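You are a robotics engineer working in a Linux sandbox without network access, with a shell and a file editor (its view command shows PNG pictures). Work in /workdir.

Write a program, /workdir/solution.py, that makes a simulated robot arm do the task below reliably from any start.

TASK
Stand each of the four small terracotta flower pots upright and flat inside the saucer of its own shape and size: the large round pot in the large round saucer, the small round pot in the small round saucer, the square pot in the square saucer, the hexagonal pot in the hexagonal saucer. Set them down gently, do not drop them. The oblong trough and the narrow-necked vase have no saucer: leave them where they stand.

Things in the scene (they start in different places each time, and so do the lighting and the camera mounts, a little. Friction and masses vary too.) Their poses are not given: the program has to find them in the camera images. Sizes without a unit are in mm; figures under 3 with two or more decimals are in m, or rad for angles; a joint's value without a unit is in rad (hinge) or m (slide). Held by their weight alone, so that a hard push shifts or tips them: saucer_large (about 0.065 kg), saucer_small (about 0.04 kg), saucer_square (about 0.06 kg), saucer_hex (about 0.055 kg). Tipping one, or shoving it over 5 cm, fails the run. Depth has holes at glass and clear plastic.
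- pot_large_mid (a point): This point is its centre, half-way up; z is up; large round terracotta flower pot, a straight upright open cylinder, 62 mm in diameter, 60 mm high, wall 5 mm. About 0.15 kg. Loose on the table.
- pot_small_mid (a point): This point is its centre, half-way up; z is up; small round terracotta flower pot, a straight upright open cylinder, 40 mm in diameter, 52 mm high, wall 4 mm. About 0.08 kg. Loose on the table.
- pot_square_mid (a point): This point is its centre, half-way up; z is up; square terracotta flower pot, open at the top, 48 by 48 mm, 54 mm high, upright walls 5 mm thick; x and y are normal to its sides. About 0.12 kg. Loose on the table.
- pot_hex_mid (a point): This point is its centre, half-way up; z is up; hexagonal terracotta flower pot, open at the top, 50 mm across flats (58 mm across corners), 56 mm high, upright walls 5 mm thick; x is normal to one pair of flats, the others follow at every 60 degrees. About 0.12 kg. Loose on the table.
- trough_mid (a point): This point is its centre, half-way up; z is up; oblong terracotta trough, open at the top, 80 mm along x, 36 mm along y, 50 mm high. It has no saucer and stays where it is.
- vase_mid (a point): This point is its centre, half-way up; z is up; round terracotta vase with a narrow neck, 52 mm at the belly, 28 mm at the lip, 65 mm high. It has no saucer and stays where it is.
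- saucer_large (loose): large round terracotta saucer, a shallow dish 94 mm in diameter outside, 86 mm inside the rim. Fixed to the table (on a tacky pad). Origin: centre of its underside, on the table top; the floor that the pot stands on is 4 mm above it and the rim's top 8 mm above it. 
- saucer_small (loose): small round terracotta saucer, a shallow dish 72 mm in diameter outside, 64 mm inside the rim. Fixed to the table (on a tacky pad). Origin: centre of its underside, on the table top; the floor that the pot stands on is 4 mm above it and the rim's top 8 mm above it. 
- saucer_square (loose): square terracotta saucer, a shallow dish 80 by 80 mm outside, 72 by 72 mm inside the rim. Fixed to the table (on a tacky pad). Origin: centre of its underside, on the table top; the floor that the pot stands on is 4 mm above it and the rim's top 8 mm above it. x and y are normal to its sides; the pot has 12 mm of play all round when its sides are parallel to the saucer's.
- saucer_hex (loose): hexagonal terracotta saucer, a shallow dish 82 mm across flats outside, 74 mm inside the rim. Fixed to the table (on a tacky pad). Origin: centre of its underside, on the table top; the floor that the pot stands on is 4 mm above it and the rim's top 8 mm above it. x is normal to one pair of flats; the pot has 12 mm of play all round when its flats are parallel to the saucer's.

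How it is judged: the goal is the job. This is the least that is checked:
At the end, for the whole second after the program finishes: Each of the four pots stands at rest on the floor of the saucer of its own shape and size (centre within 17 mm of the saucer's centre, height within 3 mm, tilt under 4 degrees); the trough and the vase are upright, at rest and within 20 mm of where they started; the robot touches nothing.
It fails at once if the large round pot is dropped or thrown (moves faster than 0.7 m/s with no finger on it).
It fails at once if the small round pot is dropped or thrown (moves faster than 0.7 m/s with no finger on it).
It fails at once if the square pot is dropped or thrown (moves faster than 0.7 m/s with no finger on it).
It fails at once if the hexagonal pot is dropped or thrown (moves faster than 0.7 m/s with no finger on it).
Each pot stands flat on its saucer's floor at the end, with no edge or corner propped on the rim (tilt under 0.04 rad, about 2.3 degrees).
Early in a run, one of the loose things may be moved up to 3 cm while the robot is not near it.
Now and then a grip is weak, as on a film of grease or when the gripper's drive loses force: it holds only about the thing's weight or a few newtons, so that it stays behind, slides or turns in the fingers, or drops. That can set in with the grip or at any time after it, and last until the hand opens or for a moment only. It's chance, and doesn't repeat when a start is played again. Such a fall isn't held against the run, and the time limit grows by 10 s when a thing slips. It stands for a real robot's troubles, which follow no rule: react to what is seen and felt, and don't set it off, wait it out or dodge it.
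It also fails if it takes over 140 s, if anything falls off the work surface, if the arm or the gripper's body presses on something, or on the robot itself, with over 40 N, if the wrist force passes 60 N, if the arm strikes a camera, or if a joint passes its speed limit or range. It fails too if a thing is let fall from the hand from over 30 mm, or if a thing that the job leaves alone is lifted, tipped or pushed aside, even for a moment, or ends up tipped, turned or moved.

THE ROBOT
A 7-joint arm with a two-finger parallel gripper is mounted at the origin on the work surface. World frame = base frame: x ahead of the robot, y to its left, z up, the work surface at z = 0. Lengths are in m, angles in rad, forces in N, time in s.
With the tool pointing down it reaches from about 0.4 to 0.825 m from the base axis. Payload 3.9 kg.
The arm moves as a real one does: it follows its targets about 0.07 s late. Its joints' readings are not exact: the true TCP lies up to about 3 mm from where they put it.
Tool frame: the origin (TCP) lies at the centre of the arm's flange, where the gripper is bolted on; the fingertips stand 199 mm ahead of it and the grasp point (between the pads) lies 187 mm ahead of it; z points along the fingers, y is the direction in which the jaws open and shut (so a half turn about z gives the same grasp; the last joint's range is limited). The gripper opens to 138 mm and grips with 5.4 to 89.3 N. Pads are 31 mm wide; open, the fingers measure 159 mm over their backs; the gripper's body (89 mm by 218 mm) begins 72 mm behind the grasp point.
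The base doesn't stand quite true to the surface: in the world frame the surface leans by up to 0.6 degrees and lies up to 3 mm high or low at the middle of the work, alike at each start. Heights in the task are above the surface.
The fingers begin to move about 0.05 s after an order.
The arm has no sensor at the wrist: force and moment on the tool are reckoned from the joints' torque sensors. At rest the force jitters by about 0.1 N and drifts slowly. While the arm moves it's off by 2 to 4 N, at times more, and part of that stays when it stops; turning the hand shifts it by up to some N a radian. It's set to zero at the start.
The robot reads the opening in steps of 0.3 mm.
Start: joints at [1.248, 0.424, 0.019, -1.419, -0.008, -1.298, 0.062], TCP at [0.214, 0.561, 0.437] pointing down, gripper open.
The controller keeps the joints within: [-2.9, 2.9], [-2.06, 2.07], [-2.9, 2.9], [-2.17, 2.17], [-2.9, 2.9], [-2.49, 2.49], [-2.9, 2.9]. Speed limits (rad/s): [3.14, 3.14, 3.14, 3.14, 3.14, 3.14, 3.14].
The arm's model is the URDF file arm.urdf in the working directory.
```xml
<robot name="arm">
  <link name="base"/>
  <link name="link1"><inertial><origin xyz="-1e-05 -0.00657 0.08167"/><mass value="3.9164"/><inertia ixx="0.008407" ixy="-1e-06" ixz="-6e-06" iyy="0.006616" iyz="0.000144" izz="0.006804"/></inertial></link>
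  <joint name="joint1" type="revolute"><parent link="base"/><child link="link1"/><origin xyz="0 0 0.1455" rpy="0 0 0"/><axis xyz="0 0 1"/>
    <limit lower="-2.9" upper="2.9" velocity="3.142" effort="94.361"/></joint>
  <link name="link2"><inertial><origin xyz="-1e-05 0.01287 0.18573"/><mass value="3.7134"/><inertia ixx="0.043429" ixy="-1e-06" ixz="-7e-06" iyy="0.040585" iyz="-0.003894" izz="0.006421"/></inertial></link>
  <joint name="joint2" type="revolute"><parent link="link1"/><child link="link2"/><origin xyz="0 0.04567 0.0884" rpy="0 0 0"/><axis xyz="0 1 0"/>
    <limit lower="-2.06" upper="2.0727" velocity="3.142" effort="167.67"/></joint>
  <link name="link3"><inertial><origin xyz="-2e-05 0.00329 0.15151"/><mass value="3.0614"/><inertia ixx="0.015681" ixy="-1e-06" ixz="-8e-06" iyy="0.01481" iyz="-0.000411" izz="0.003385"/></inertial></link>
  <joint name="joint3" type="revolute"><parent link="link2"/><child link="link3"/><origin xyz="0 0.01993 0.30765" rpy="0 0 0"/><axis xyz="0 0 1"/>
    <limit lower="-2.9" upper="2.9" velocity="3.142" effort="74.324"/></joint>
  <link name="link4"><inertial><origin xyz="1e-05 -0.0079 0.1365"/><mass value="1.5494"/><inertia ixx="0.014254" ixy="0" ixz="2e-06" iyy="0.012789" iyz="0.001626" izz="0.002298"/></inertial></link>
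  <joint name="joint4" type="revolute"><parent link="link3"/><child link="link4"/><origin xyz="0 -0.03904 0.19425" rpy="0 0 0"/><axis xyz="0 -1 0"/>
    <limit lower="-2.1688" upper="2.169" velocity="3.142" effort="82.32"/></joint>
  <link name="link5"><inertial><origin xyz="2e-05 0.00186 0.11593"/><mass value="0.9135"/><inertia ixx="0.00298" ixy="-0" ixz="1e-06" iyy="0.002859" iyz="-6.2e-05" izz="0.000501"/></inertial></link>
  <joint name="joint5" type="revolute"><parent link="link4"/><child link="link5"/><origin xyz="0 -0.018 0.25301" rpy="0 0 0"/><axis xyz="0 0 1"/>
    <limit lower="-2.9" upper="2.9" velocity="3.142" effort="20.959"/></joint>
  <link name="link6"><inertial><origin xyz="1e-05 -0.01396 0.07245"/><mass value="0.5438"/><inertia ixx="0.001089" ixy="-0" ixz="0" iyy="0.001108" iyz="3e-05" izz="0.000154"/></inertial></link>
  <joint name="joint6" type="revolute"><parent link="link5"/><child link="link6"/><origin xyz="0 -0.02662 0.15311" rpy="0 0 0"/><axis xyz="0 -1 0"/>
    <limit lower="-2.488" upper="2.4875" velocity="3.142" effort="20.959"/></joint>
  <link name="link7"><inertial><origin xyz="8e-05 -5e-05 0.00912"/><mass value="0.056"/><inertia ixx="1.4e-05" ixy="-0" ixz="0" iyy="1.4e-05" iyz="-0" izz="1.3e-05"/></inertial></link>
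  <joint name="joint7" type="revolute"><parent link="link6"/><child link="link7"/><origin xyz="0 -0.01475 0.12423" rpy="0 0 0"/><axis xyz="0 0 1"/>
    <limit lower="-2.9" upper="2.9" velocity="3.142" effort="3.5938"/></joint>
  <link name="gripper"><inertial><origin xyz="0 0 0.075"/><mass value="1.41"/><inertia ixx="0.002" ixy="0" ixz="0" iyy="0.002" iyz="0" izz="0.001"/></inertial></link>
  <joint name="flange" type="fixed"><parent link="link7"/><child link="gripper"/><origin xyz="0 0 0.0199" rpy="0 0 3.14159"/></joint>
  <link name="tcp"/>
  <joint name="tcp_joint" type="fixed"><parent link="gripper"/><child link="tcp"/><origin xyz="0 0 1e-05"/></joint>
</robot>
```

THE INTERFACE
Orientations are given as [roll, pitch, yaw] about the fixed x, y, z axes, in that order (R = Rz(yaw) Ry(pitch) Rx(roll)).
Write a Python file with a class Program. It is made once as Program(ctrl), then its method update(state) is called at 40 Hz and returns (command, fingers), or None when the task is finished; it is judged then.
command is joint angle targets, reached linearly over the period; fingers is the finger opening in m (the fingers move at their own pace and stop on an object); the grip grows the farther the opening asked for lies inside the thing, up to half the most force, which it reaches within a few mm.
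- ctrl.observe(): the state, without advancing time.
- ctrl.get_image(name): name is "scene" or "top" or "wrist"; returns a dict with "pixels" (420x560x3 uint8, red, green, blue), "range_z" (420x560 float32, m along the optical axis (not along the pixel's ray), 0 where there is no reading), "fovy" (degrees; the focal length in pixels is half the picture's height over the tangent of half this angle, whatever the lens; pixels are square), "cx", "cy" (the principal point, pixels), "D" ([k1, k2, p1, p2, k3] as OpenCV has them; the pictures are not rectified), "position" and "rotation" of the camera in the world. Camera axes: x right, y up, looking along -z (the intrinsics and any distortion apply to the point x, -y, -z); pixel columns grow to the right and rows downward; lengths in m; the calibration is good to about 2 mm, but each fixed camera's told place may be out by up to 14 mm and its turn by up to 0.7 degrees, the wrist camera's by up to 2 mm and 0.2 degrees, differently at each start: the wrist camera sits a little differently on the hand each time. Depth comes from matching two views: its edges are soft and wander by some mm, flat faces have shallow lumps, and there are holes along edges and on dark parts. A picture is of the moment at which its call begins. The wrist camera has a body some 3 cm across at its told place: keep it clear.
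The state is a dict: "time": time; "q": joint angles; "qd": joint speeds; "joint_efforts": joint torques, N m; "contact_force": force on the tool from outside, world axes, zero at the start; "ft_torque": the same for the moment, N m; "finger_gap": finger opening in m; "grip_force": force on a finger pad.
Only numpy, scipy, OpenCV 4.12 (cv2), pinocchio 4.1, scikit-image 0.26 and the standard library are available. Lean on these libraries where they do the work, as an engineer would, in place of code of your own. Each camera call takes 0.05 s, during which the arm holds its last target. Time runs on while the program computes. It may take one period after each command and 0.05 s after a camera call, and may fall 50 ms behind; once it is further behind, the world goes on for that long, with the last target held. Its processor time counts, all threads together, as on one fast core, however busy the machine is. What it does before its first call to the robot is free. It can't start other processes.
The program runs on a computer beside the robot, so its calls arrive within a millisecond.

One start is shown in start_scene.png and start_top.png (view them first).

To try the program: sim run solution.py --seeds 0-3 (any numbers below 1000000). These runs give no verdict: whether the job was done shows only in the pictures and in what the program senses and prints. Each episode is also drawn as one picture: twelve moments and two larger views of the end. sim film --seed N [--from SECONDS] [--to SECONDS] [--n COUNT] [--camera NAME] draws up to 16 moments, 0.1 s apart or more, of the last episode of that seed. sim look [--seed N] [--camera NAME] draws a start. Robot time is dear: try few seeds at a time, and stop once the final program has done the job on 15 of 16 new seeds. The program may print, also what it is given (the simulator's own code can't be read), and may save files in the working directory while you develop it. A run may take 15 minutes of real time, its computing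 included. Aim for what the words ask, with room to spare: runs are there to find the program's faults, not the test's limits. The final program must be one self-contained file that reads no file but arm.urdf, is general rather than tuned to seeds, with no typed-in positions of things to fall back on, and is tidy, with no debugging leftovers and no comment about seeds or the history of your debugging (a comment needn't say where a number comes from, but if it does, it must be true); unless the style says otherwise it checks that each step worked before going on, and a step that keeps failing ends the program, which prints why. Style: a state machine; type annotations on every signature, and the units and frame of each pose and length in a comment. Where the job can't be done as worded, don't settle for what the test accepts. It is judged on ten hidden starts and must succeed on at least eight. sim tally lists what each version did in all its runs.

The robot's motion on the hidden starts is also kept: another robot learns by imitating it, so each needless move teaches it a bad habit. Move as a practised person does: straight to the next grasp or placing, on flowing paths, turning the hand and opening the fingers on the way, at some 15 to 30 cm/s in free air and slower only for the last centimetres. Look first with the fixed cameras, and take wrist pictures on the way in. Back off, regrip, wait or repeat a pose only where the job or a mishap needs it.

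View /workdir/start_scene.png

View /workdir/start_top.png

```bash
cd /workdir; ls -la; sim --help; sim run --help; sim look --help; sim film --help; nproc; python3 -c "import pinocchio, cv2; print(cv2.__version__)"
```

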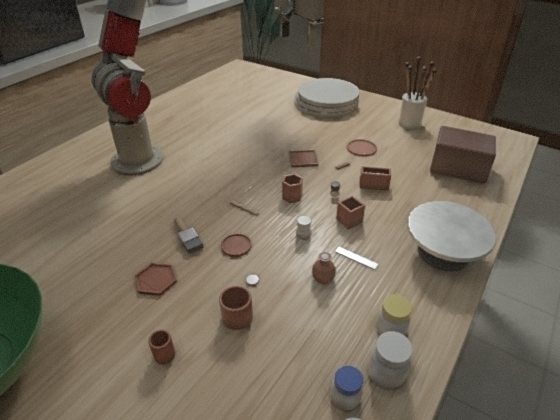

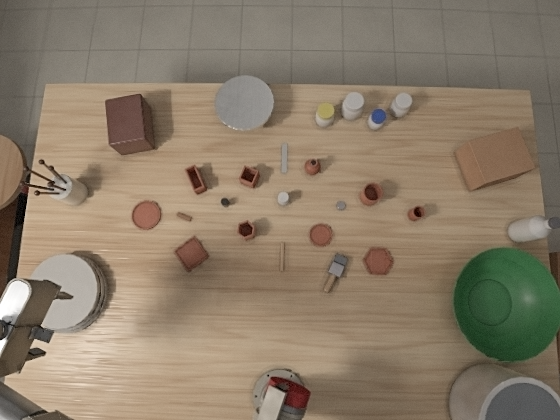

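```text
total 640
drwxr-xr-x  3 agent agent   4096 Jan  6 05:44 .
drwxr-xr-x 23 root  root    4096 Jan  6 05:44 ..
-rw-r--r--  1 agent agent   3473 Jan  1  1970 arm.urdf
drwxr-xr-x  2 agent agent   4096 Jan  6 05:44 pics
-rw-r--r--  1 agent agent 325891 Jan  1  1970 start_scene.png
-rw-r--r--  1 agent agent 307706 Jan  1  1970 start_top.png
usage: sim [-h] {run,look,film,tally} ...

positional arguments:
  {run,look,film,tally}

options:
  -h, --help            show this help message and exit
usage: sim run [-h] [--seeds SEEDS] [--film] program

positional arguments:
  program

options:
  -h, --help     show this help message and exit
  --seeds SEEDS
  --film
usage: sim look [-h] [--seed SEED] [--camera CAMERA]

options:
  -h, --help       show this help message and exit
  --seed SEED
  --camera CAMERA
usage: sim film [-h] [--seed SEED] [--from START] [--to STOP] [--n N]
                [--camera CAMERA]

options:
  -h, --help       show this help message and exit
  --seed SEED
  --from START
  --to STOP
  --n N
  --camera CAMERA
4
4.12.0
```

```bash
cd /workdir; mkdir -p dev data; cat > dev/cap.py <<'E'
import numpy as np, pickle, time, os
class Program:
    def __init__(s, ctrl):
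        s.c=ctrl
    def update(s, st):
        d={n:s.c.get_image(n) for n in ("scene","top","wrist")}
        d['top2']=s.c.get_image('top')
        d['state']=st
        k=len([f for f in os.listdir('/workdir/data') if f.startswith('start')])
        pickle.dump(d,open(f'/workdir/data/start{k}.pkl','wb'))
        for n in ("scene","top","wrist"):
            print(n,{a:np.round(b,4).tolist() for a,b in d[n].items() if a not in('pixels','range_z')})
        print(st)
        return None
E
sim run dev/cap.py --seeds 0-1; for s in 2 3 4 5; do sim look --seed $s --camera top; done; sim look --seed 0 --camera wrist; ls . pics data; sim tally
```

```text
seed 0: ran (1.5 s)
  peaks (forces smoothed over 0.04 s; joint_speed as a share of its limit): {'wrist_N': 0.36, 'joint_speed': 0.0}
  printed:
    scene {'fovy': 52.6883, 'cx': 282.1963, 'cy': 205.539, 'D': [-0.0741, 0.0, 0.0, 0.0, 0.0], 'position': [0.9642, -0.6298, 0.7422], 'rotation': [0.8388, -0.0076, 0.6016]}
    top {'fovy': 56.5367, 'cx': 283.5527, 'cy': 209.8584, 'D': [-0.0573, 0.0, 0.0, 0.0, 0.0], 'position': [0.2955, -0.0061, 1.2158], 'rotation': [0.2193, 0.0006, -1.6011]}
    wrist {'fovy': 66.3738, 'cx': 287.4481, 'cy': 212.4549, 'D': [-0.0722, 0.0, 0.0, 0.0, 0.0], 'position': [0.2199, 0.6328, 0.4183], 'rotation': [-0.2355, 0.0061, -0.3647]}
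    {'time': 0.0, 'q': array([ 1.24267497,  0.42435591,  0.02593157, -1.41975579, -0.00362724,
           -1.2941632 ,  0.06303846]), 'qd': array([ 3.58108841e-05, -2.23569834e-03, -4.40092351e-04,  1.17259045e-03,
            2.48204200e-03,  4.82846020e-03,  2.10652749e-04]), 'joint_efforts': array([-1.76208315e-01, -4.22836678e+01, -7.65770890e-01,  1.94159696e+01,
           -7.95630168e-01, -6.01900777e-02,  2.01653701e-02]), 'contact_force': array([0., 0., 0.]), 'ft_torque': array([-0.00417011, -0.00269738, -0.0062725 ]), 'grip_force': 0.0, 'finger_gap': 0.137511}
seed 1: ran (1.5 s)
  peaks (forces smoothed over 0.04 s; joint_speed as a share of its limit): {'wrist_N': 0.36, 'joint_speed': 0.0}
  printed:
    scene {'fovy': 52.6883, 'cx': 282.1963, 'cy': 205.539, 'D': [-0.0741, 0.0, 0.0, 0.0, 0.0], 'position': [0.9709, -0.649, 0.6962], 'rotation': [0.8769, -0.017, 0.5924]}
    top {'fovy': 56.5367, 'cx': 283.5527, 'cy': 209.8584, 'D': [-0.0573, 0.0, 0.0, 0.0, 0.0], 'position': [0.2679, 0.0076, 1.2302], 'rotation': [0.2272, 0.0127, -1.6095]}
    wrist {'fovy': 66.3738, 'cx': 287.4481, 'cy': 212.4549, 'D': [-0.0722, 0.0, 0.0, 0.0, 0.0], 'position': [0.2199, 0.6328, 0.4183], 'rotation': [-0.2355, 0.0061, -0.3647]}
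    {'time': 0.0, 'q': array([ 1.2426871 ,  0.42436702,  0.02591465, -1.41976786, -0.00362381,
           -1.29413112,  0.06301448]), 'qd': array([ 0.00048813, -0.00108697,  0.0054613 ,  0.00384849,  0.00287032,
            0.00248057,  0.00109683]), 'joint_efforts': array([-1.74890662e-01, -4.22738632e+01, -7.61057467e-01,  1.94276409e+01,
           -7.86896365e-01, -5.64244287e-02,  2.00118566e-02]), 'contact_force': array([0., 0., 0.]), 'ft_torque': array([ 0.00618977, -0.0141619 ,  0.00418994]), 'grip_force': 0.0, 'finger_gap': 0.137511}
2 run
picture: /workdir/pics/look_1.png
picture: /workdir/pics/look_2.png
picture: /workdir/pics/look_3.png
picture: /workdir/pics/look_4.png
picture: /workdir/pics/look_5.png
.:
arm.urdf
data
dev
pics
start_scene.png
start_top.png

data:
start0.pkl
start1.pkl

pics:
look_1.png
look_2.png
look_3.png
look_4.png
look_5.png
version 1, dev/cap.py: 2 runs, on seeds 0-1; peak wrist force 0 N, highest fall 0 mm, largest shift of a thing to be left alone 0 mm
The program as it stands hasn't run.
```

```bash
cd /workdir; python3 -c "
import cv2,numpy as np,pickle
im=[cv2.imread(f'pics/look_{i}.png') for i in range(1,6)]
print([i.shape for i in im])
cv2.imwrite('dev/a.png',np.vstack([np.hstack(im[:2]),np.hstack(im[2:4])]))
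rows=[]
for k in (0,1):
  d=pickle.load(open(f'data/start{k}.pkl','rb'))
  rows.append(np.hstack([d[n]['pixels'][...,::-1] for n in ('scene','top','wrist')]))
cv2.imwrite('dev/b.png',np.vstack(rows))
"; python3 -c "import matplotlib; print(matplotlib.__version__)"; python3 -c "import mujoco"
```

View /workdir/dev/a.png

View /workdir/dev/b.png

```text
[(420, 560, 3), (420, 560, 3), (420, 560, 3), (420, 560, 3), (420, 560, 3)]
Traceback (most recent call last):
  File "<string>", line 1, in <module>
    import matplotlib; print(matplotlib.__version__)
    ^^^^^^^^^^^^^^^^^
ModuleNotFoundError: No module named 'matplotlib'
```

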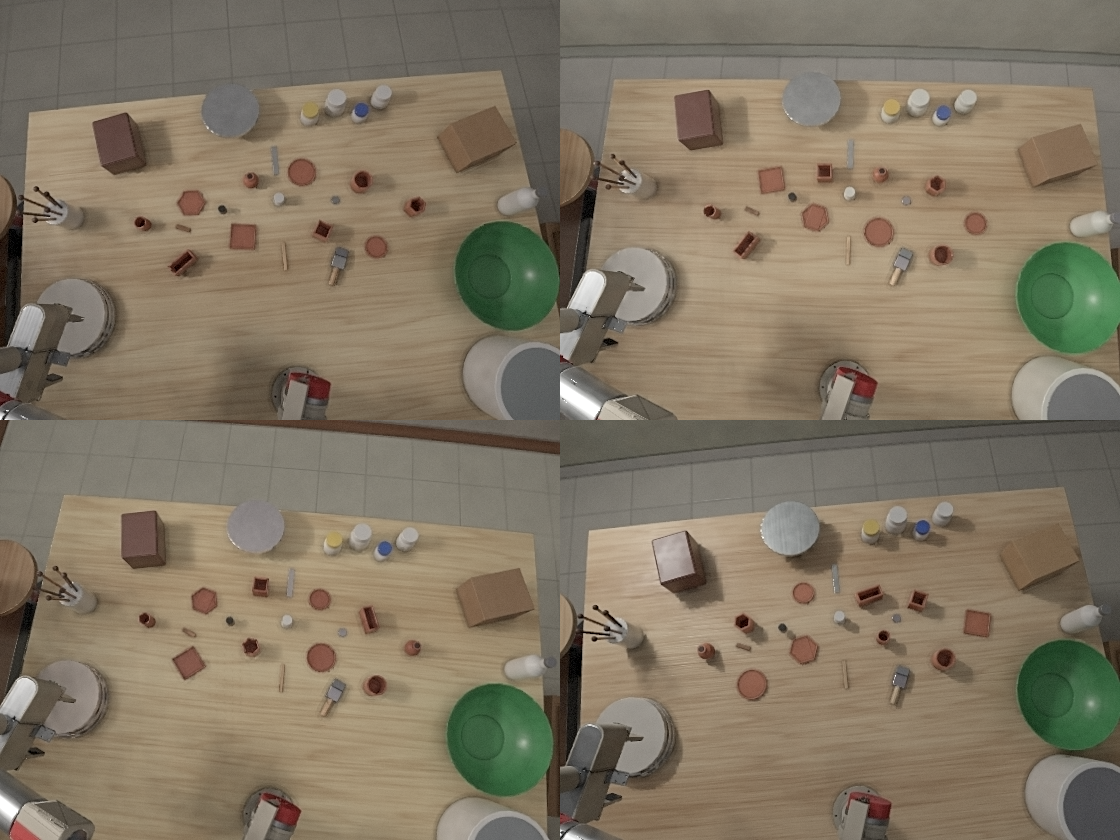

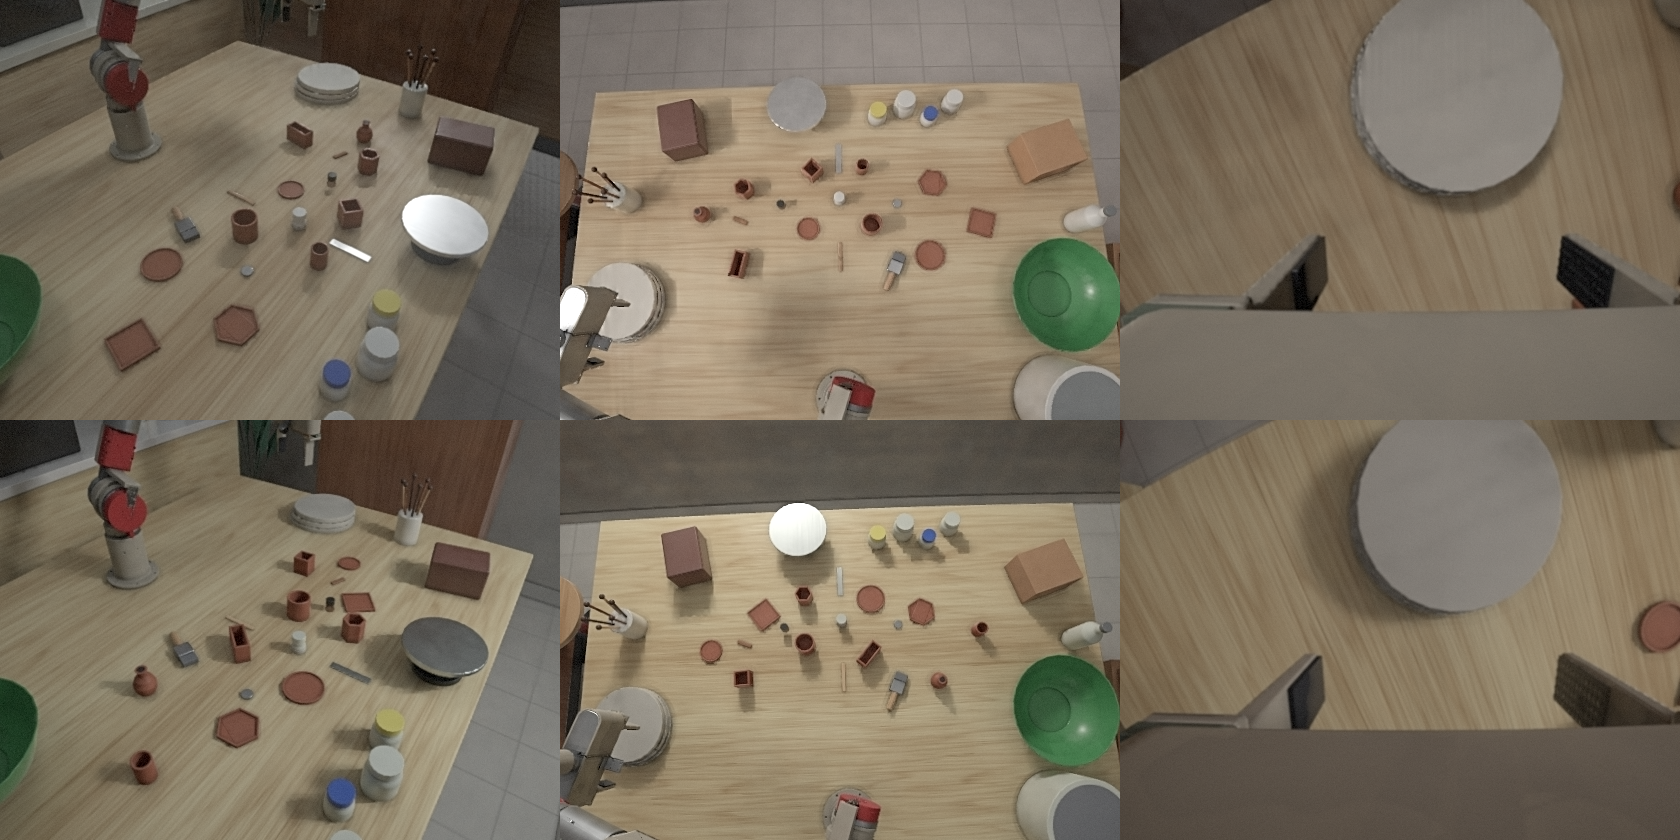

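```bash
cd /workdir; cat > dev/common.py <<'E'
import cv2,numpy as np,pickle
from scipy.spatial.transform import Rotation as Rot
def cloud(im):
    f=210/np.tan(np.radians(im['fovy'])/2)
    K=np.array([[f,0,im['cx']],[0,f,im['cy']],[0,0,1]])
    u,v=np.meshgrid(np.arange(560.),np.arange(420.))
    n=cv2.undistortPoints(np.stack([u,v],-1).reshape(-1,1,2),K,np.array(im['D'])).reshape(420,560,2)
    r=np.dstack([n[...,0],-n[...,1],-np.ones((420,560))])
    R=Rot.from_euler('xyz',im['rotation']).as_matrix()
    return (r*im['range_z'][...,None])@R.T+im['position']
E
cat > dev/v.py <<'E'
from common import *
import pinocchio as pin
np.set_printoptions(precision=4,suppress=True)
d=pickle.load(open('../data/start0.pkl','rb'))
m=pin.buildModelFromUrdf('../arm.urdf');da=m.createData();pin.framesForwardKinematics(m,da,d['state']['q']);T=da.oMf[m.getFrameId('tcp')]
print(T)
w=d['wrist'];print(T.rotation.T@(w['position']-T.translation));print(T.rotation.T@Rot.from_euler('xyz',w['rotation']).as_matrix())
out=[]
for n,sl in (('top',np.s_[130:310,100:460]),('scene',np.s_[110:380,80:440]),):
    P=cloud(d[n]);z=P[...,2]
    c=cv2.applyColorMap(np.clip((z+.02)/.09*255,0,255).astype('u1'),cv2.COLORMAP_TURBO);c[d[n]['range_z']==0]=0
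    out.append(np.hstack([cv2.resize(x[sl],None,fx=2.6,fy=2.6,interpolation=cv2.INTER_NEAREST) for x in (c,d[n]['pixels'][...,::-1])]))
cv2.imwrite('a.png',np.vstack(out))
P=cloud(d['top'])
for nm,(u,v) in dict(jar=(279,197),small=(221,204),brush=(336,262),box=(120,125),wheel=(237,105),jy=(318,112),jw=(345,102),jb=(370,115),bowl=(457,290),plates=(60,300),tr=(178,263),vase=(141,213),sq=(421,222),hex=(372,182),sm=(302,166),lg=(370,255),cup=(55,195)).items(): print(nm,P[v,u],d['top']['pixels'][v,u])
print(np.std(d['top']['range_z'][300:340,150:250]-d['top2']['range_z'][300:340,150:250]),P[300:340,150:250,2].std())
E
cd dev; python3 v.py
```

View /workdir/dev/a.png

```text
  R =
   0.358413    0.933545 -0.00582287
   0.933558   -0.358385  0.00544165
  0.0029932 -0.00738634   -0.999968
  p = 0.213673 0.561507 0.436676

[ 0.0687 -0.0196  0.0187]
[[ 0.0018  0.9717  0.2363]
 [ 1.     -0.0015 -0.0017]
 [-0.0013  0.2363 -0.9717]]
jar [ 0.5959 -0.0004  0.051 ] [189 184 178]
small [0.5818 0.1799 0.0403] [66 60 54]
brush [ 0.3939 -0.1683  0.0211] [154 153 152]
box [0.8296 0.4879 0.1025] [115  86  78]
wheel [0.893  0.1244 0.0842] [154 150 147]
jy [ 0.8648 -0.1322  0.076 ] [191 176 108]
jw [ 0.8916 -0.2186  0.0873] [183 179 173]
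jb [ 0.8561 -0.3005  0.0637] [ 81  97 149]
bowl [ 0.2963 -0.5235  0.0411] [50 90 55]
plates [0.2998 0.5329 0.2722] [120 110  97]
tr [0.4062 0.3176 0.0088] [42 14  7]
vase [0.5586 0.4256 0.0501] [103  67  53]
sq [ 0.5123 -0.4485  0.0056] [143  98  81]
hex [ 0.6482 -0.302   0.0072] [145  99  81]
sm [ 0.7073 -0.0776  0.0124] [40 13  5]
lg [ 0.4132 -0.2772  0.0069] [141  95  78]
cup [0.6037 0.6591 0.1256] [97 82 69]
0.09279769 0.0636324282037672
```

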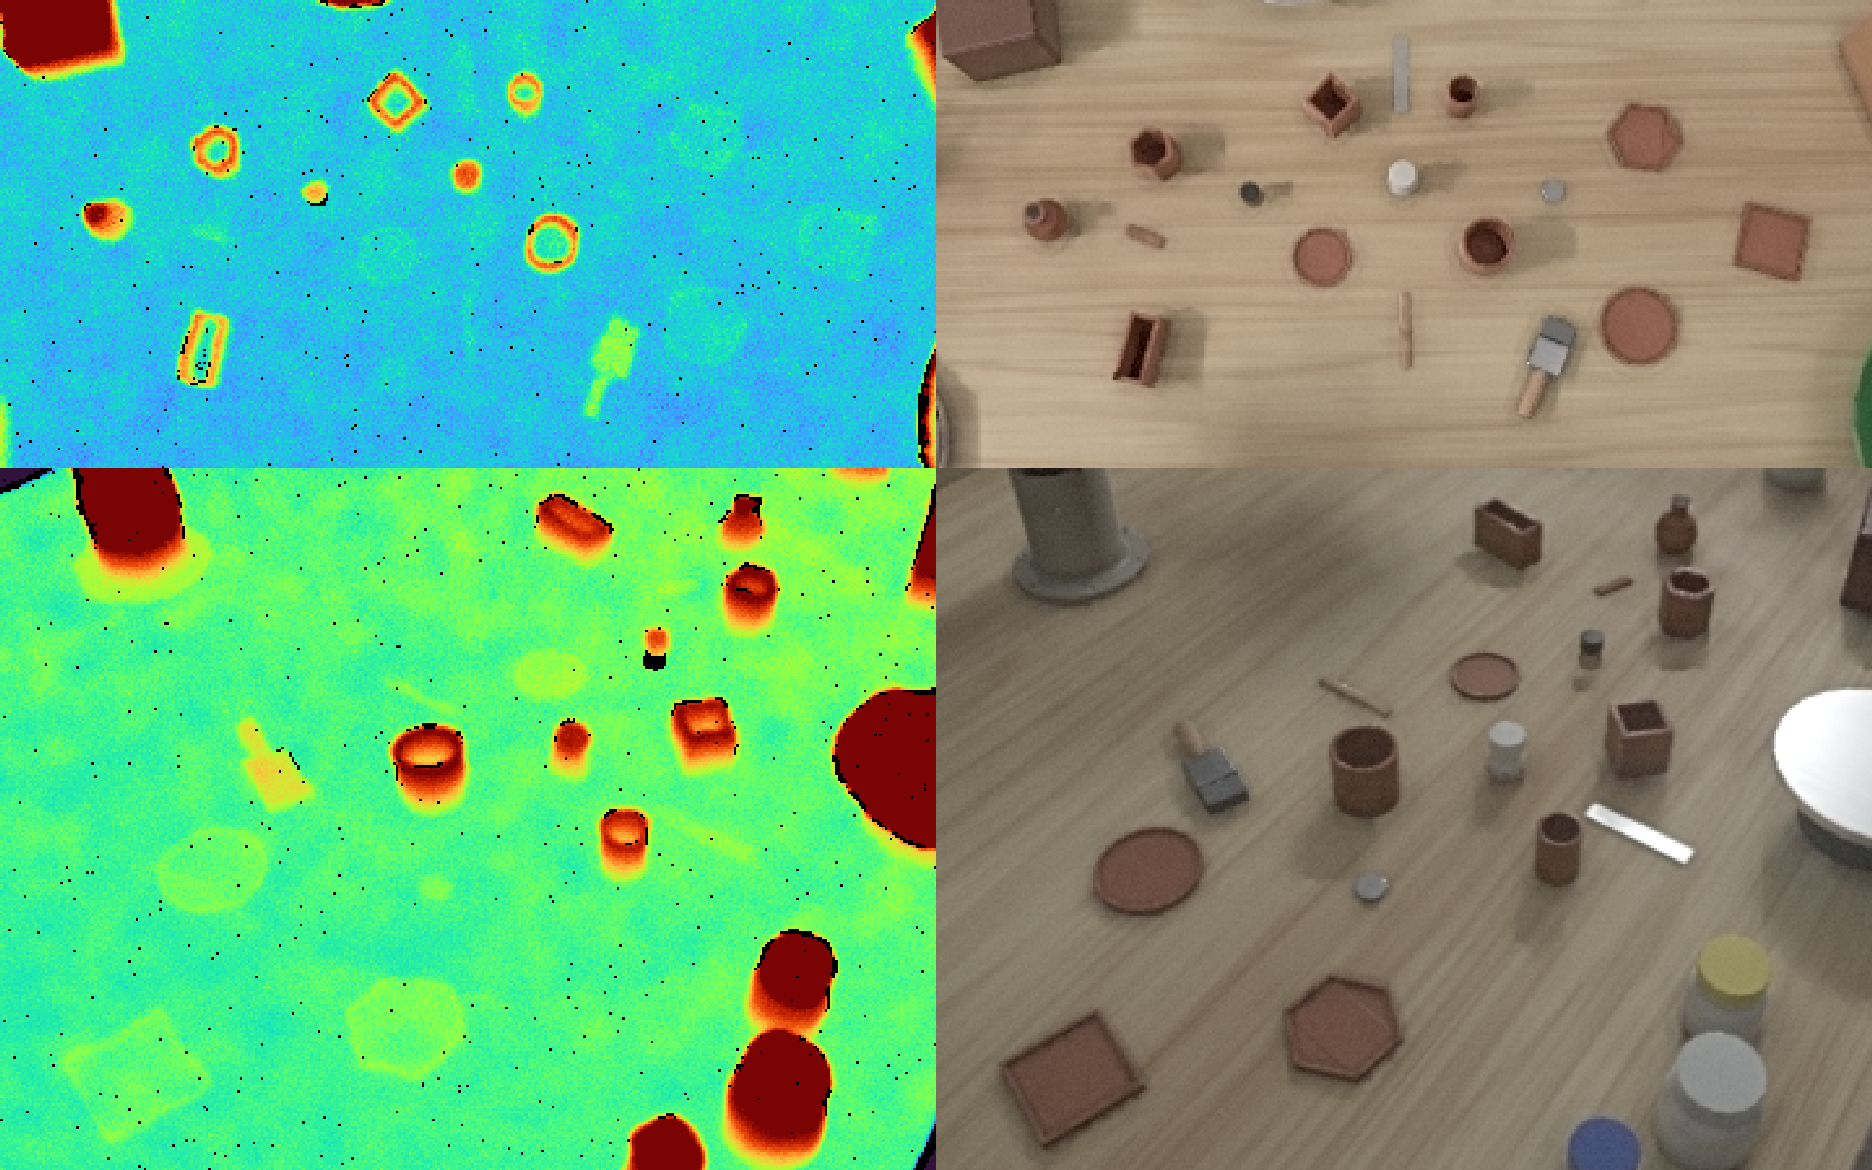

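```bash
cd /workdir/dev; cat > v2.py <<'E'
from common import *
ims=[cv2.imread(f'../pics/look_{i}.png')[...,::-1] for i in range(1,5)]
for k in (0,1):
    d=pickle.load(open(f'../data/start{k}.pkl','rb')); ims+=[d['top']['pixels'],d['scene']['pixels']]
ims.append(d['wrist']['pixels'])
o=[]
for p in ims:
    p=p.astype('f4');s=(p[...,0]-2*p[...,1]+p[...,2])/(p.sum(-1)+20)
    s-=np.median(s[150:300,150:400])
    o.append(cv2.applyColorMap(np.clip((s+.02)/.16*255,0,255).astype('u1'),cv2.COLORMAP_TURBO))
cv2.imwrite('a.png',np.vstack([np.hstack(o[i:i+3]) for i in (0,3,6)]))
z=d['wrist']['range_z'];c=cv2.applyColorMap(np.clip(z/.5*255,0,255).astype('u1'),cv2.COLORMAP_TURBO);c[z==0]=0
P=cloud(d['top']);h=cv2.applyColorMap(np.clip(P[...,2]/.25*255,0,255).astype('u1'),cv2.COLORMAP_TURBO)
cv2.imwrite('b.png',np.hstack([c,h]));print(z[z>0].min())
b=P[225:350,440:560].reshape(-1,3);b=b[(b[:,2]>.06)&(b[:,2]<.5)];print(b.min(0),b.max(0))
E
python3 v2.py
```

View /workdir/dev/a.png

View /workdir/dev/b.png

```text
0.050000332
[ 0.10496117 -0.79457314  0.06000609] [ 0.45897266 -0.47862699  0.09425749]
```

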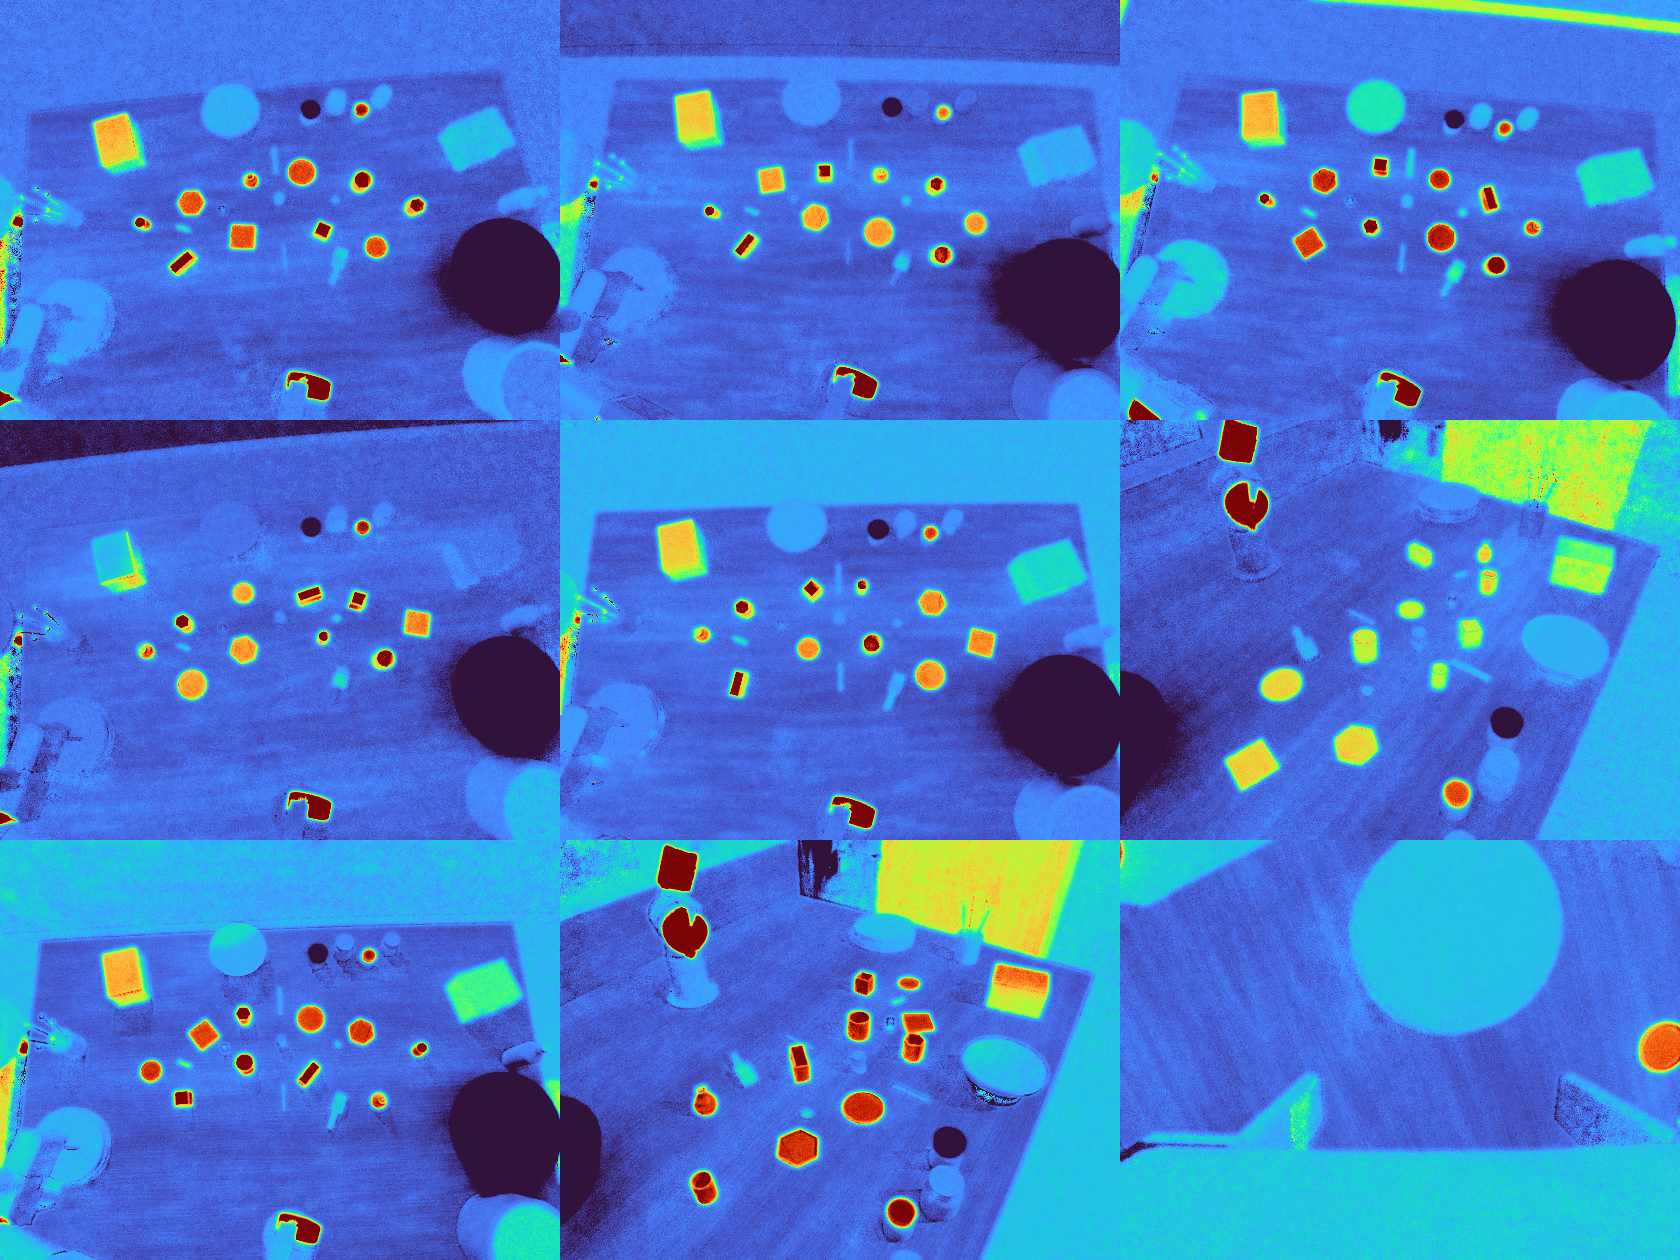

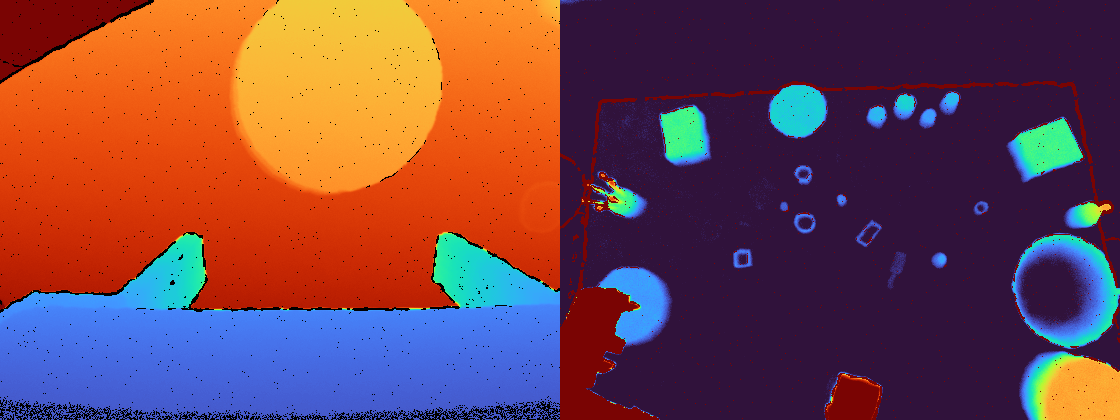

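```bash
cd /workdir/dev; cat > p1.py <<'E'
"""Stand four flower pots in their own saucers.

Lengths are in m, angles in rad, forces in N and times in s throughout. Frames:
  world  the robot's base frame, z up.
  hand   the tool's axes (z along the fingers, y along the jaws), origin at the grasp point.
  piece  origin at the centre of a pot's or saucer's underside, z along its axis, x normal to a flat.
"""
from __future__ import annotations

import itertools
from dataclasses import dataclass
from enum import Enum, auto
from functools import cached_property, lru_cache
from typing import Any, Callable, Generator

import cv2
import numpy as np
import pinocchio as pin
from scipy.ndimage import gaussian_filter1d
from scipy.optimize import least_squares, linear_sum_assignment
from scipy.spatial.transform import Rotation
from skimage.measure import find_contours

cv2.setNumThreads(1)

Array = np.ndarray
Command = tuple[Array, float]  # joint targets (rad), finger opening (m)
UP = np.array([0.0, 0.0, 1.0])


# ---------------------------------------------------------------- geometry

def turn(yaw: float) -> Array:
    """Rotation matrix about z by yaw (rad)."""
    return pin.exp3(yaw * UP)


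def wrap(angle: float, period: float = 2 * np.pi) -> float:
    """The equivalent angle (rad) nearest to zero."""
    return (angle + period / 2) % period - period / 2


def ease(share: Array) -> Array:
    """Smooth step from 0 to 1."""
    share = np.clip(share, 0.0, 1.0)
    return share * share * (3 - 2 * share)


@dataclass(frozen=True)
class Pose:
    """A frame within a parent frame, which is the world unless said otherwise."""
    p: Array  # origin, m, parent frame
    R: Array  # axes as columns, parent frame

    def __matmul__(self, other: Pose) -> Pose:
        return Pose(self.p + self.R @ other.p, self.R @ other.R)

    def inverse(self) -> Pose:
        return Pose(-self.R.T @ self.p, self.R.T)

    def to_parent(self, points: Array) -> Array:
        return points @ self.R.T + self.p

    def to_local(self, points: Array) -> Array:
        return (points - self.p) @ self.R

    def shifted(self, offset: Array) -> Pose:
        """Moved by offset (m, parent frame)."""
        return Pose(self.p + offset, self.R)

    @property
    def yaw(self) -> float:
        """Heading of the x axis, rad."""
        return float(np.arctan2(self.R[1, 0], self.R[0, 0]))

    @property
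    def tilt(self) -> float:
        """Angle between the z axis and the parent's, rad."""
        return float(np.arccos(np.clip(self.R[2, 2], -1.0, 1.0)))


@dataclass(frozen=True)
class Shape:
    """An upright prism, open at the top. Sizes in m, piece frame."""
    name: str
    sides: int  # 0 if round
    width: float  # diameter, or across flats
    height: float
    wall: float
    stretch: float = 1.0  # length along x over width

    @cached_property
    def footprint(self) -> Array:
        """Corners of the underside, m, piece frame."""
        count = self.sides or 24
        angles = (np.arange(count) + 0.5) * 2 * np.pi / count
        radius = self.width / 2 / np.cos(np.pi / count)
        return radius * np.c_[self.stretch * np.cos(angles), np.sin(angles), np.zeros(count)]

    @cached_property
    def corners(self) -> Array:
        """Corners of the convex hull, m, piece frame."""
        rings = VASE_RINGS if self is VASE else ((1.0, 0.0), (1.0, 1.0))
        return np.vstack([self.footprint * size + UP * self.height * level for size, level in rings])

    @cached_property
    def radius(self) -> float:
        """Distance from the axis to the farthest corner, m."""
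        return float(np.linalg.norm(self.footprint, axis=1).max())

    @cached_property
    def normals(self) -> Array:
        """Outward normals of the flats as columns (x, y), piece frame."""
        angles = np.linspace(0, 2 * np.pi, self.sides, endpoint=False)
        return np.array([np.cos(angles) / self.stretch, np.sin(angles)])

    @property
    def period(self) -> float:
        """The least turn (rad) that leaves a shape with flats looking the same."""
        return np.pi if self.stretch > 1 else 2 * np.pi / self.sides

    def outside(self, points: Array) -> Array:
        """How far (m) points in the piece frame lie outside the outer wall."""
        if self.sides:
            return (points[:, :2] @ self.normals).max(axis=1) - self.width / 2
        return np.hypot(points[:, 0], points[:, 1]) - self.width / 2

    def distance(self, points: Array) -> Array:
        """Signed distance (m) of points in the piece frame from the surface."""
        side, z = self.outside(points), points[:, 2]
        solid = np.maximum(side, np.maximum(z - self.height, -z))
        return np.maximum(solid, np.minimum(-side - self.wall, z - self.wall))


SAUCER_OF = {
    Shape("large pot", 0, 0.062, 0.060, 0.005): Shape("large saucer", 0, 0.094, 0.008, 0.004),
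    Shape("small pot", 0, 0.040, 0.052, 0.004): Shape("small saucer", 0, 0.072, 0.008, 0.004),
    Shape("square pot", 4, 0.048, 0.054, 0.005): Shape("square saucer", 4, 0.080, 0.008, 0.004),
    Shape("hexagonal pot", 6, 0.050, 0.056, 0.005): Shape("hexagonal saucer", 6, 0.082, 0.008, 0.004),
}
POTS, SAUCERS = tuple(SAUCER_OF), tuple(SAUCER_OF.values())
TROUGH = Shape("trough", 4, 0.036, 0.050, 0.005, stretch=80 / 36)
VASE = Shape("vase", 0, 0.052, 0.065, 0.005)
VASE_RINGS = ((0.7, 0.0), (1.0, 0.2), (1.0, 0.5), (28 / 52, 1.0))  # rough: shares of width and height
VESSELS = POTS + (TROUGH, VASE)
SAUCER_FLOOR = 0.004  # m above the table


# ---------------------------------------------------------------- seeing

@lru_cache(maxsize=None)
def pixel_rays(size: tuple[int, int], fovy: float, cx: float, cy: float, lens: tuple[float, ...]) -> Array:
    """Each pixel's ray in the camera frame, of unit length along the optical axis."""
    focal = size[0] / 2 / np.tan(np.radians(fovy) / 2)
    matrix = np.array([[focal, 0, cx], [0, focal, cy], [0, 0, 1]])
    grid = np.indices(size, np.float32)[::-1].reshape(2, -1).T.copy()
    flat = cv2.undistortPoints(grid[:, None], matrix, np.array(lens)).reshape(*size, 2)
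    return np.dstack([flat[..., 0], -flat[..., 1], -np.ones(size, np.float32)])


def thin(rows: Array, count: int) -> Array:
    """At most count evenly spread rows."""
    return rows[np.linspace(0, len(rows) - 1, min(count, len(rows))).astype(int)]


def grow(image: Array, pixels: int) -> Array:
    """Maximum over each pixel's square neighbourhood."""
    return cv2.dilate(image, np.ones((2 * pixels + 1,) * 2, np.uint8))


@dataclass
class Blob:
    """A connected patch of terracotta in a picture."""
    outline: Array  # rays (x, y at unit depth, camera frame) along its edge against the table
    points: Array  # its surface, m, world
    top: float  # m above the table

    @cached_property
    def centre(self) -> Array:
        """Middle of its extent, (x, y) m, world."""
        return np.percentile(self.points[:, :2], (3, 97), axis=0).mean(axis=0)


class View:
    """One picture with its depth, the table plane in it and its terracotta pixels."""

    def __init__(self, image: dict[str, Any], level: bool) -> None:
        """With level set, the camera's told pose is corrected so that the table lies at z = 0."""
        self.depth = image["range_z"]  # m along the optical axis
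        self.rays = pixel_rays(self.depth.shape, image["fovy"], image["cx"], image["cy"], tuple(image["D"]))
        self.camera = Pose(np.array(image["position"]), pin.rpy.rpyToMatrix(*image["rotation"]))  # world
        local = self.rays * self.depth[..., None]  # m, camera frame
        sparse = np.s_[::6, ::6]
        self.plane, on_table = self.fit_table(self.camera.to_parent(local[sparse]))
        if level:
            height = self.camera.p[2] - self.on_table(self.camera.p[:2])[2]
            lean = pin.exp3(np.array([-self.plane[1], self.plane[0], 0.0]))
            self.camera = Pose(np.r_[self.camera.p[:2], height], lean @ self.camera.R)
            self.plane = np.zeros(3)
        self.points = cv2.transform(local, np.c_[self.camera.R, self.camera.p])  # m, world
        self.height = cv2.transform(self.points, np.r_[-self.plane[:2], 1.0, -self.plane[2]][None])  # m above table

        # Redness is zero on the table, in light or shade, and positive on terracotta.
        red, green, blue = cv2.split(cv2.GaussianBlur(image["pixels"].astype(np.float32), (3, 3), 0.7))
        bright, redness = red + green + blue, red - 2 * green + blue
        self.redness = redness - bright * np.median(redness[sparse][on_table] / (bright[sparse][on_table] + 1))
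        self.clay = (self.redness > 0.045 * (bright + 20)) & (red > 1.15 * green) & (red > 1.15 * blue)

    @staticmethod
    def fit_table(points: Array) -> tuple[Array, Array]:
        """The plane z = a x + b y + c (m, world) as (a, b, c), and which points lie on it."""
        basis, z = np.dstack([points[..., :2], np.ones(points.shape[:2])]), points[..., 2]
        plane = np.array([0.0, 0.0, np.median(z[np.abs(z) < 0.05])])
        for band in (0.015, 0.006, 0.003, 0.002):
            near = np.abs(z - basis @ plane) < band
            plane = np.linalg.lstsq(basis[near], z[near], rcond=None)[0]
        return plane, near

    def on_table(self, xy: Array) -> Array:
        """The point of the table at xy, m, world."""
        return np.array([xy[0], xy[1], self.plane[:2] @ xy + self.plane[2]])

    def blobs(self) -> list[Blob]:
        """The terracotta patches that are about as big as a pot or a saucer."""
        count, labels, boxes, _ = cv2.connectedComponentsWithStats(grow(self.clay.view(np.uint8), 2))
        found = []
        for label in range(1, count):
            left, top, width, height, area = boxes[label]
            if area < 120:
                continue
            crop = np.s_[max(top - 6, 0):top + height + 6, max(left - 6, 0):left + width + 6]
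            patch = labels[crop] == label
            solid = patch & self.clay[crop] & (self.depth[crop] > 0)
            if solid.sum() < 50:
                continue
            redness = self.redness[crop]
            level = np.median(redness[solid])
            edge = max(find_contours(np.pad(redness * patch, 1), level / 2), key=len) - 1
            edge = thin(edge, 90).astype(np.float32)
            outline = cv2.remap(self.rays[crop], edge[:, 1:], edge[:, :1], cv2.INTER_LINEAR, borderMode=cv2.BORDER_REPLICATE)[:, 0, :2]
            found.append(Blob(outline, self.points[crop][solid], float(np.percentile(self.height[crop][solid], 95))))
        return found

    def outline_errors(self, shape: Shape, pose: Pose, outline: Array) -> Array:
        """How far (m) each outline ray passes outside the silhouette of a piece at a world pose."""
        corners = self.camera.to_local(pose.to_parent(shape.corners))
        flat = corners[:, :2] / -corners[:, 2:]
        hull = flat[cv2.convexHull(flat.astype(np.float32), returnPoints=False)[:, 0]]
        edges = np.concatenate([hull[1:], hull[:1]]) - hull
        normals = edges[:, ::-1] * (1, -1) / np.hypot(*edges.T)[:, None]
        return (outline @ normals.T - (hull * normals).sum(axis=1)).max(axis=1) * -corners[:, 2].mean()

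    def fit_outline(self, shape: Shape, outline: Array, xy: Array) -> tuple[Pose, Array]:
        """World pose of an upright piece near xy (m, world) that fits an outline, and the errors (m)."""
        def pose_of(x: Array) -> Pose:
            return Pose(self.on_table(x[:2]), turn(x[2] if shape.sides else 0.0))

        def errors(x: Array) -> Array:
            return self.outline_errors(shape, pose_of(x), outline)

        start = np.array(xy, float)
        if shape.sides:
            yaws = np.arange(0, shape.period, 0.2)
            start = min((np.r_[xy, yaw] for yaw in yaws), key=lambda x: np.abs(errors(x)).sum())
        fit = least_squares(errors, start, loss="soft_l1", f_scale=0.001, x_scale="jac", ftol=1e-3, gtol=None, max_nfev=20)
        return pose_of(fit.x), fit.fun
E
cat > t1.py <<'E'
from p1 import *
import pickle,time
np.set_printoptions(precision=3,suppress=True,linewidth=200)
for k in (0,1):
  d=pickle.load(open(f'../data/start{k}.pkl','rb'))
  for n in ('top','scene'):
    t=time.time();v=View(d[n],True);t1=time.time();B=v.blobs();t2=time.time();print(k,n,t1-t,t2-t1)
    for b in sorted(B,key=lambda b:b.centre[1]):
        if not(.3<np.linalg.norm(b.centre)<.9) or b.top>.09 or b.top<-.01: continue
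        S=VESSELS if b.top>.025 else SAUCERS
        F=[v.fit_outline(s,b.outline,b.centre) for s in S]
        e=np.array([np.sqrt(np.mean(f[1]**2))*1e3 for f in F]);i=e.argmin()
        print('  ',round(b.top,3),e,S[i].name,F[i][0].p[:2],round(F[i][0].yaw,2),'bias %.2f'%(F[i][1].mean()*1e3))
    print(time.time()-t2)
E
OMP_NUM_THREADS=1 python3 t1.py
```

```text
0 top 0.045784711837768555 0.007848978042602539
   0.008 [4.679 9.531 1.362 4.457] square saucer [ 0.504 -0.446] 1.28 bias -0.90
   0.008 [5.226 6.202 3.951 1.172] hexagonal saucer [ 0.639 -0.301] 0.88 bias -0.67
   0.008 [1.834 9.265 4.011 2.94 ] large saucer [ 0.407 -0.275] 0.0 bias -1.79
   0.047 [ 1.131 11.905  4.852  5.198  8.35   7.965] large pot [ 0.504 -0.096] 0.0 bias 0.31
   0.042 [12.455  1.279  6.192  6.795  6.413  2.783] small pot [ 0.691 -0.073] 0.0 bias 0.34
   0.048 [3.843 9.9   1.963 3.47  7.628 7.012] square pot [0.685 0.085] 0.82 bias 1.41
   0.008 [14.142  1.385  9.08   8.894] small saucer [0.501 0.101] 0.0 bias -1.34
   0.048 [4.572 8.467 2.471 1.518 8.786 5.911] hexagonal pot [0.63  0.301] 0.67 bias 1.12
   0.043 [ 9.32  15.916  8.702 10.842  1.527 12.151] trough [0.396 0.313] 2.9 bias 0.45
   0.067 [11.678  3.446  6.216  6.567  6.938  1.236] vase [0.553 0.434] 0.0 bias -0.88
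0.11565637588500977
0 scene 0.03840494155883789 0.007734537124633789
   0.007 [5.439 8.234 2.174 3.933] square saucer [ 0.497 -0.452] 1.27 bias -1.59
   0.008 [5.959 5.345 4.519 1.826] hexagonal saucer [ 0.632 -0.304] 0.89 bias -1.43
   0.007 [3.767 6.798 3.513 1.781] hexagonal saucer [ 0.401 -0.281] 0.77 bias 0.15
   0.054 [ 1.294 10.714  3.784  3.647  7.04   9.234] large pot [ 0.495 -0.098] 0.0 bias -0.94
   0.047 [13.574  0.815  6.72   6.734  5.556  3.703] small pot [ 0.684 -0.077] 0.0 bias -0.62
   0.05 [5.109 8.383 1.086 2.245 6.462 6.633] square pot [0.677 0.082] 0.77 bias -0.32
   0.009 [12.851  3.922  9.589  9.489] small saucer [0.492 0.1  ] 0.0 bias -3.20
   0.053 [4.636 7.486 2.092 1.537 4.895 5.241] hexagonal pot [0.621 0.299] 0.72 bias -0.03
   0.046 [ 7.266 12.705  5.421  7.269  2.066 10.61 ] trough [0.387 0.31 ] 2.85 bias -1.31
   0.053 [11.735  3.803  5.463  6.289  6.689  2.899] vase [0.547 0.428] 0.0 bias -1.68
0.12694597244262695
1 top 0.008486509323120117 0.005835771560668945
   0.041 [11.861  2.343  4.741  4.842  6.077  1.719] vase [ 0.529 -0.433] 0.0 bias -0.74
   0.066 [10.128  3.846  4.881  4.533  8.02   0.837] vase [ 0.371 -0.286] 0.0 bias -0.48
   0.008 [6.722 5.119 4.438 2.159] hexagonal saucer [ 0.598 -0.254] 0.71 bias -1.73
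   0.008 [2.261 8.753 3.88  2.595] large saucer [ 0.65 -0.09] 0.0 bias -2.13
   0.039 [ 8.106 15.916 10.198 10.313  3.167 12.935] trough [ 0.462 -0.073] 2.35 bias 2.73
   0.047 [ 2.186 13.493  5.929  6.857  9.584  9.731] large pot [0.502 0.128] 0.0 bias 1.87
   0.047 [4.78  8.001 2.293 1.655 7.886 5.336] hexagonal pot [0.663 0.129] 0.33 bias 0.84
   0.01 [4.854 8.126 1.687 3.629] square saucer [0.609 0.264] 0.65 bias -1.21
   0.045 [ 3.333 10.414  2.176  3.96   8.109  7.079] square pot [0.4   0.323] 0.09 bias 1.72
   0.009 [13.847  1.294  8.842  7.749] small saucer [0.495 0.435] 0.0 bias -1.12
0.1319572925567627
1 scene 0.00913238525390625 0.009418010711669922
   0.048 [13.364  0.955  6.482  7.046  5.706  3.586] small pot [ 0.537 -0.441] 0.0 bias 0.05
   0.063 [13.703  3.563  7.41   7.454  6.702  4.194] small pot [ 0.381 -0.295] 0.0 bias -0.75
   0.008 [5.629 5.13  4.499 1.758] hexagonal saucer [ 0.608 -0.262] 0.59 bias -1.45
   0.008 [2.836 7.434 3.539 2.099] hexagonal saucer [ 0.659 -0.099] 0.21 bias 0.88
   0.046 [ 6.722 10.298  6.383  6.327  1.659  8.998] trough [ 0.47  -0.079] 2.46 bias 1.04
   0.054 [ 1.315 11.4    4.257  4.291  5.81   9.357] large pot [0.511 0.119] 0.0 bias -0.04
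   0.05 [14.82  23.986 18.044 18.437 16.889 22.757] large pot [0.655 0.162] 0.0 bias 9.64
   0.05 [4.308 9.298 1.687 2.859 5.125 7.147] square pot [0.409 0.315] -0.06 bias 0.06
   0.009 [9.344 1.436 6.881 6.271] small saucer [0.504 0.427] 0.0 bias -1.11
0.1688525676727295
```

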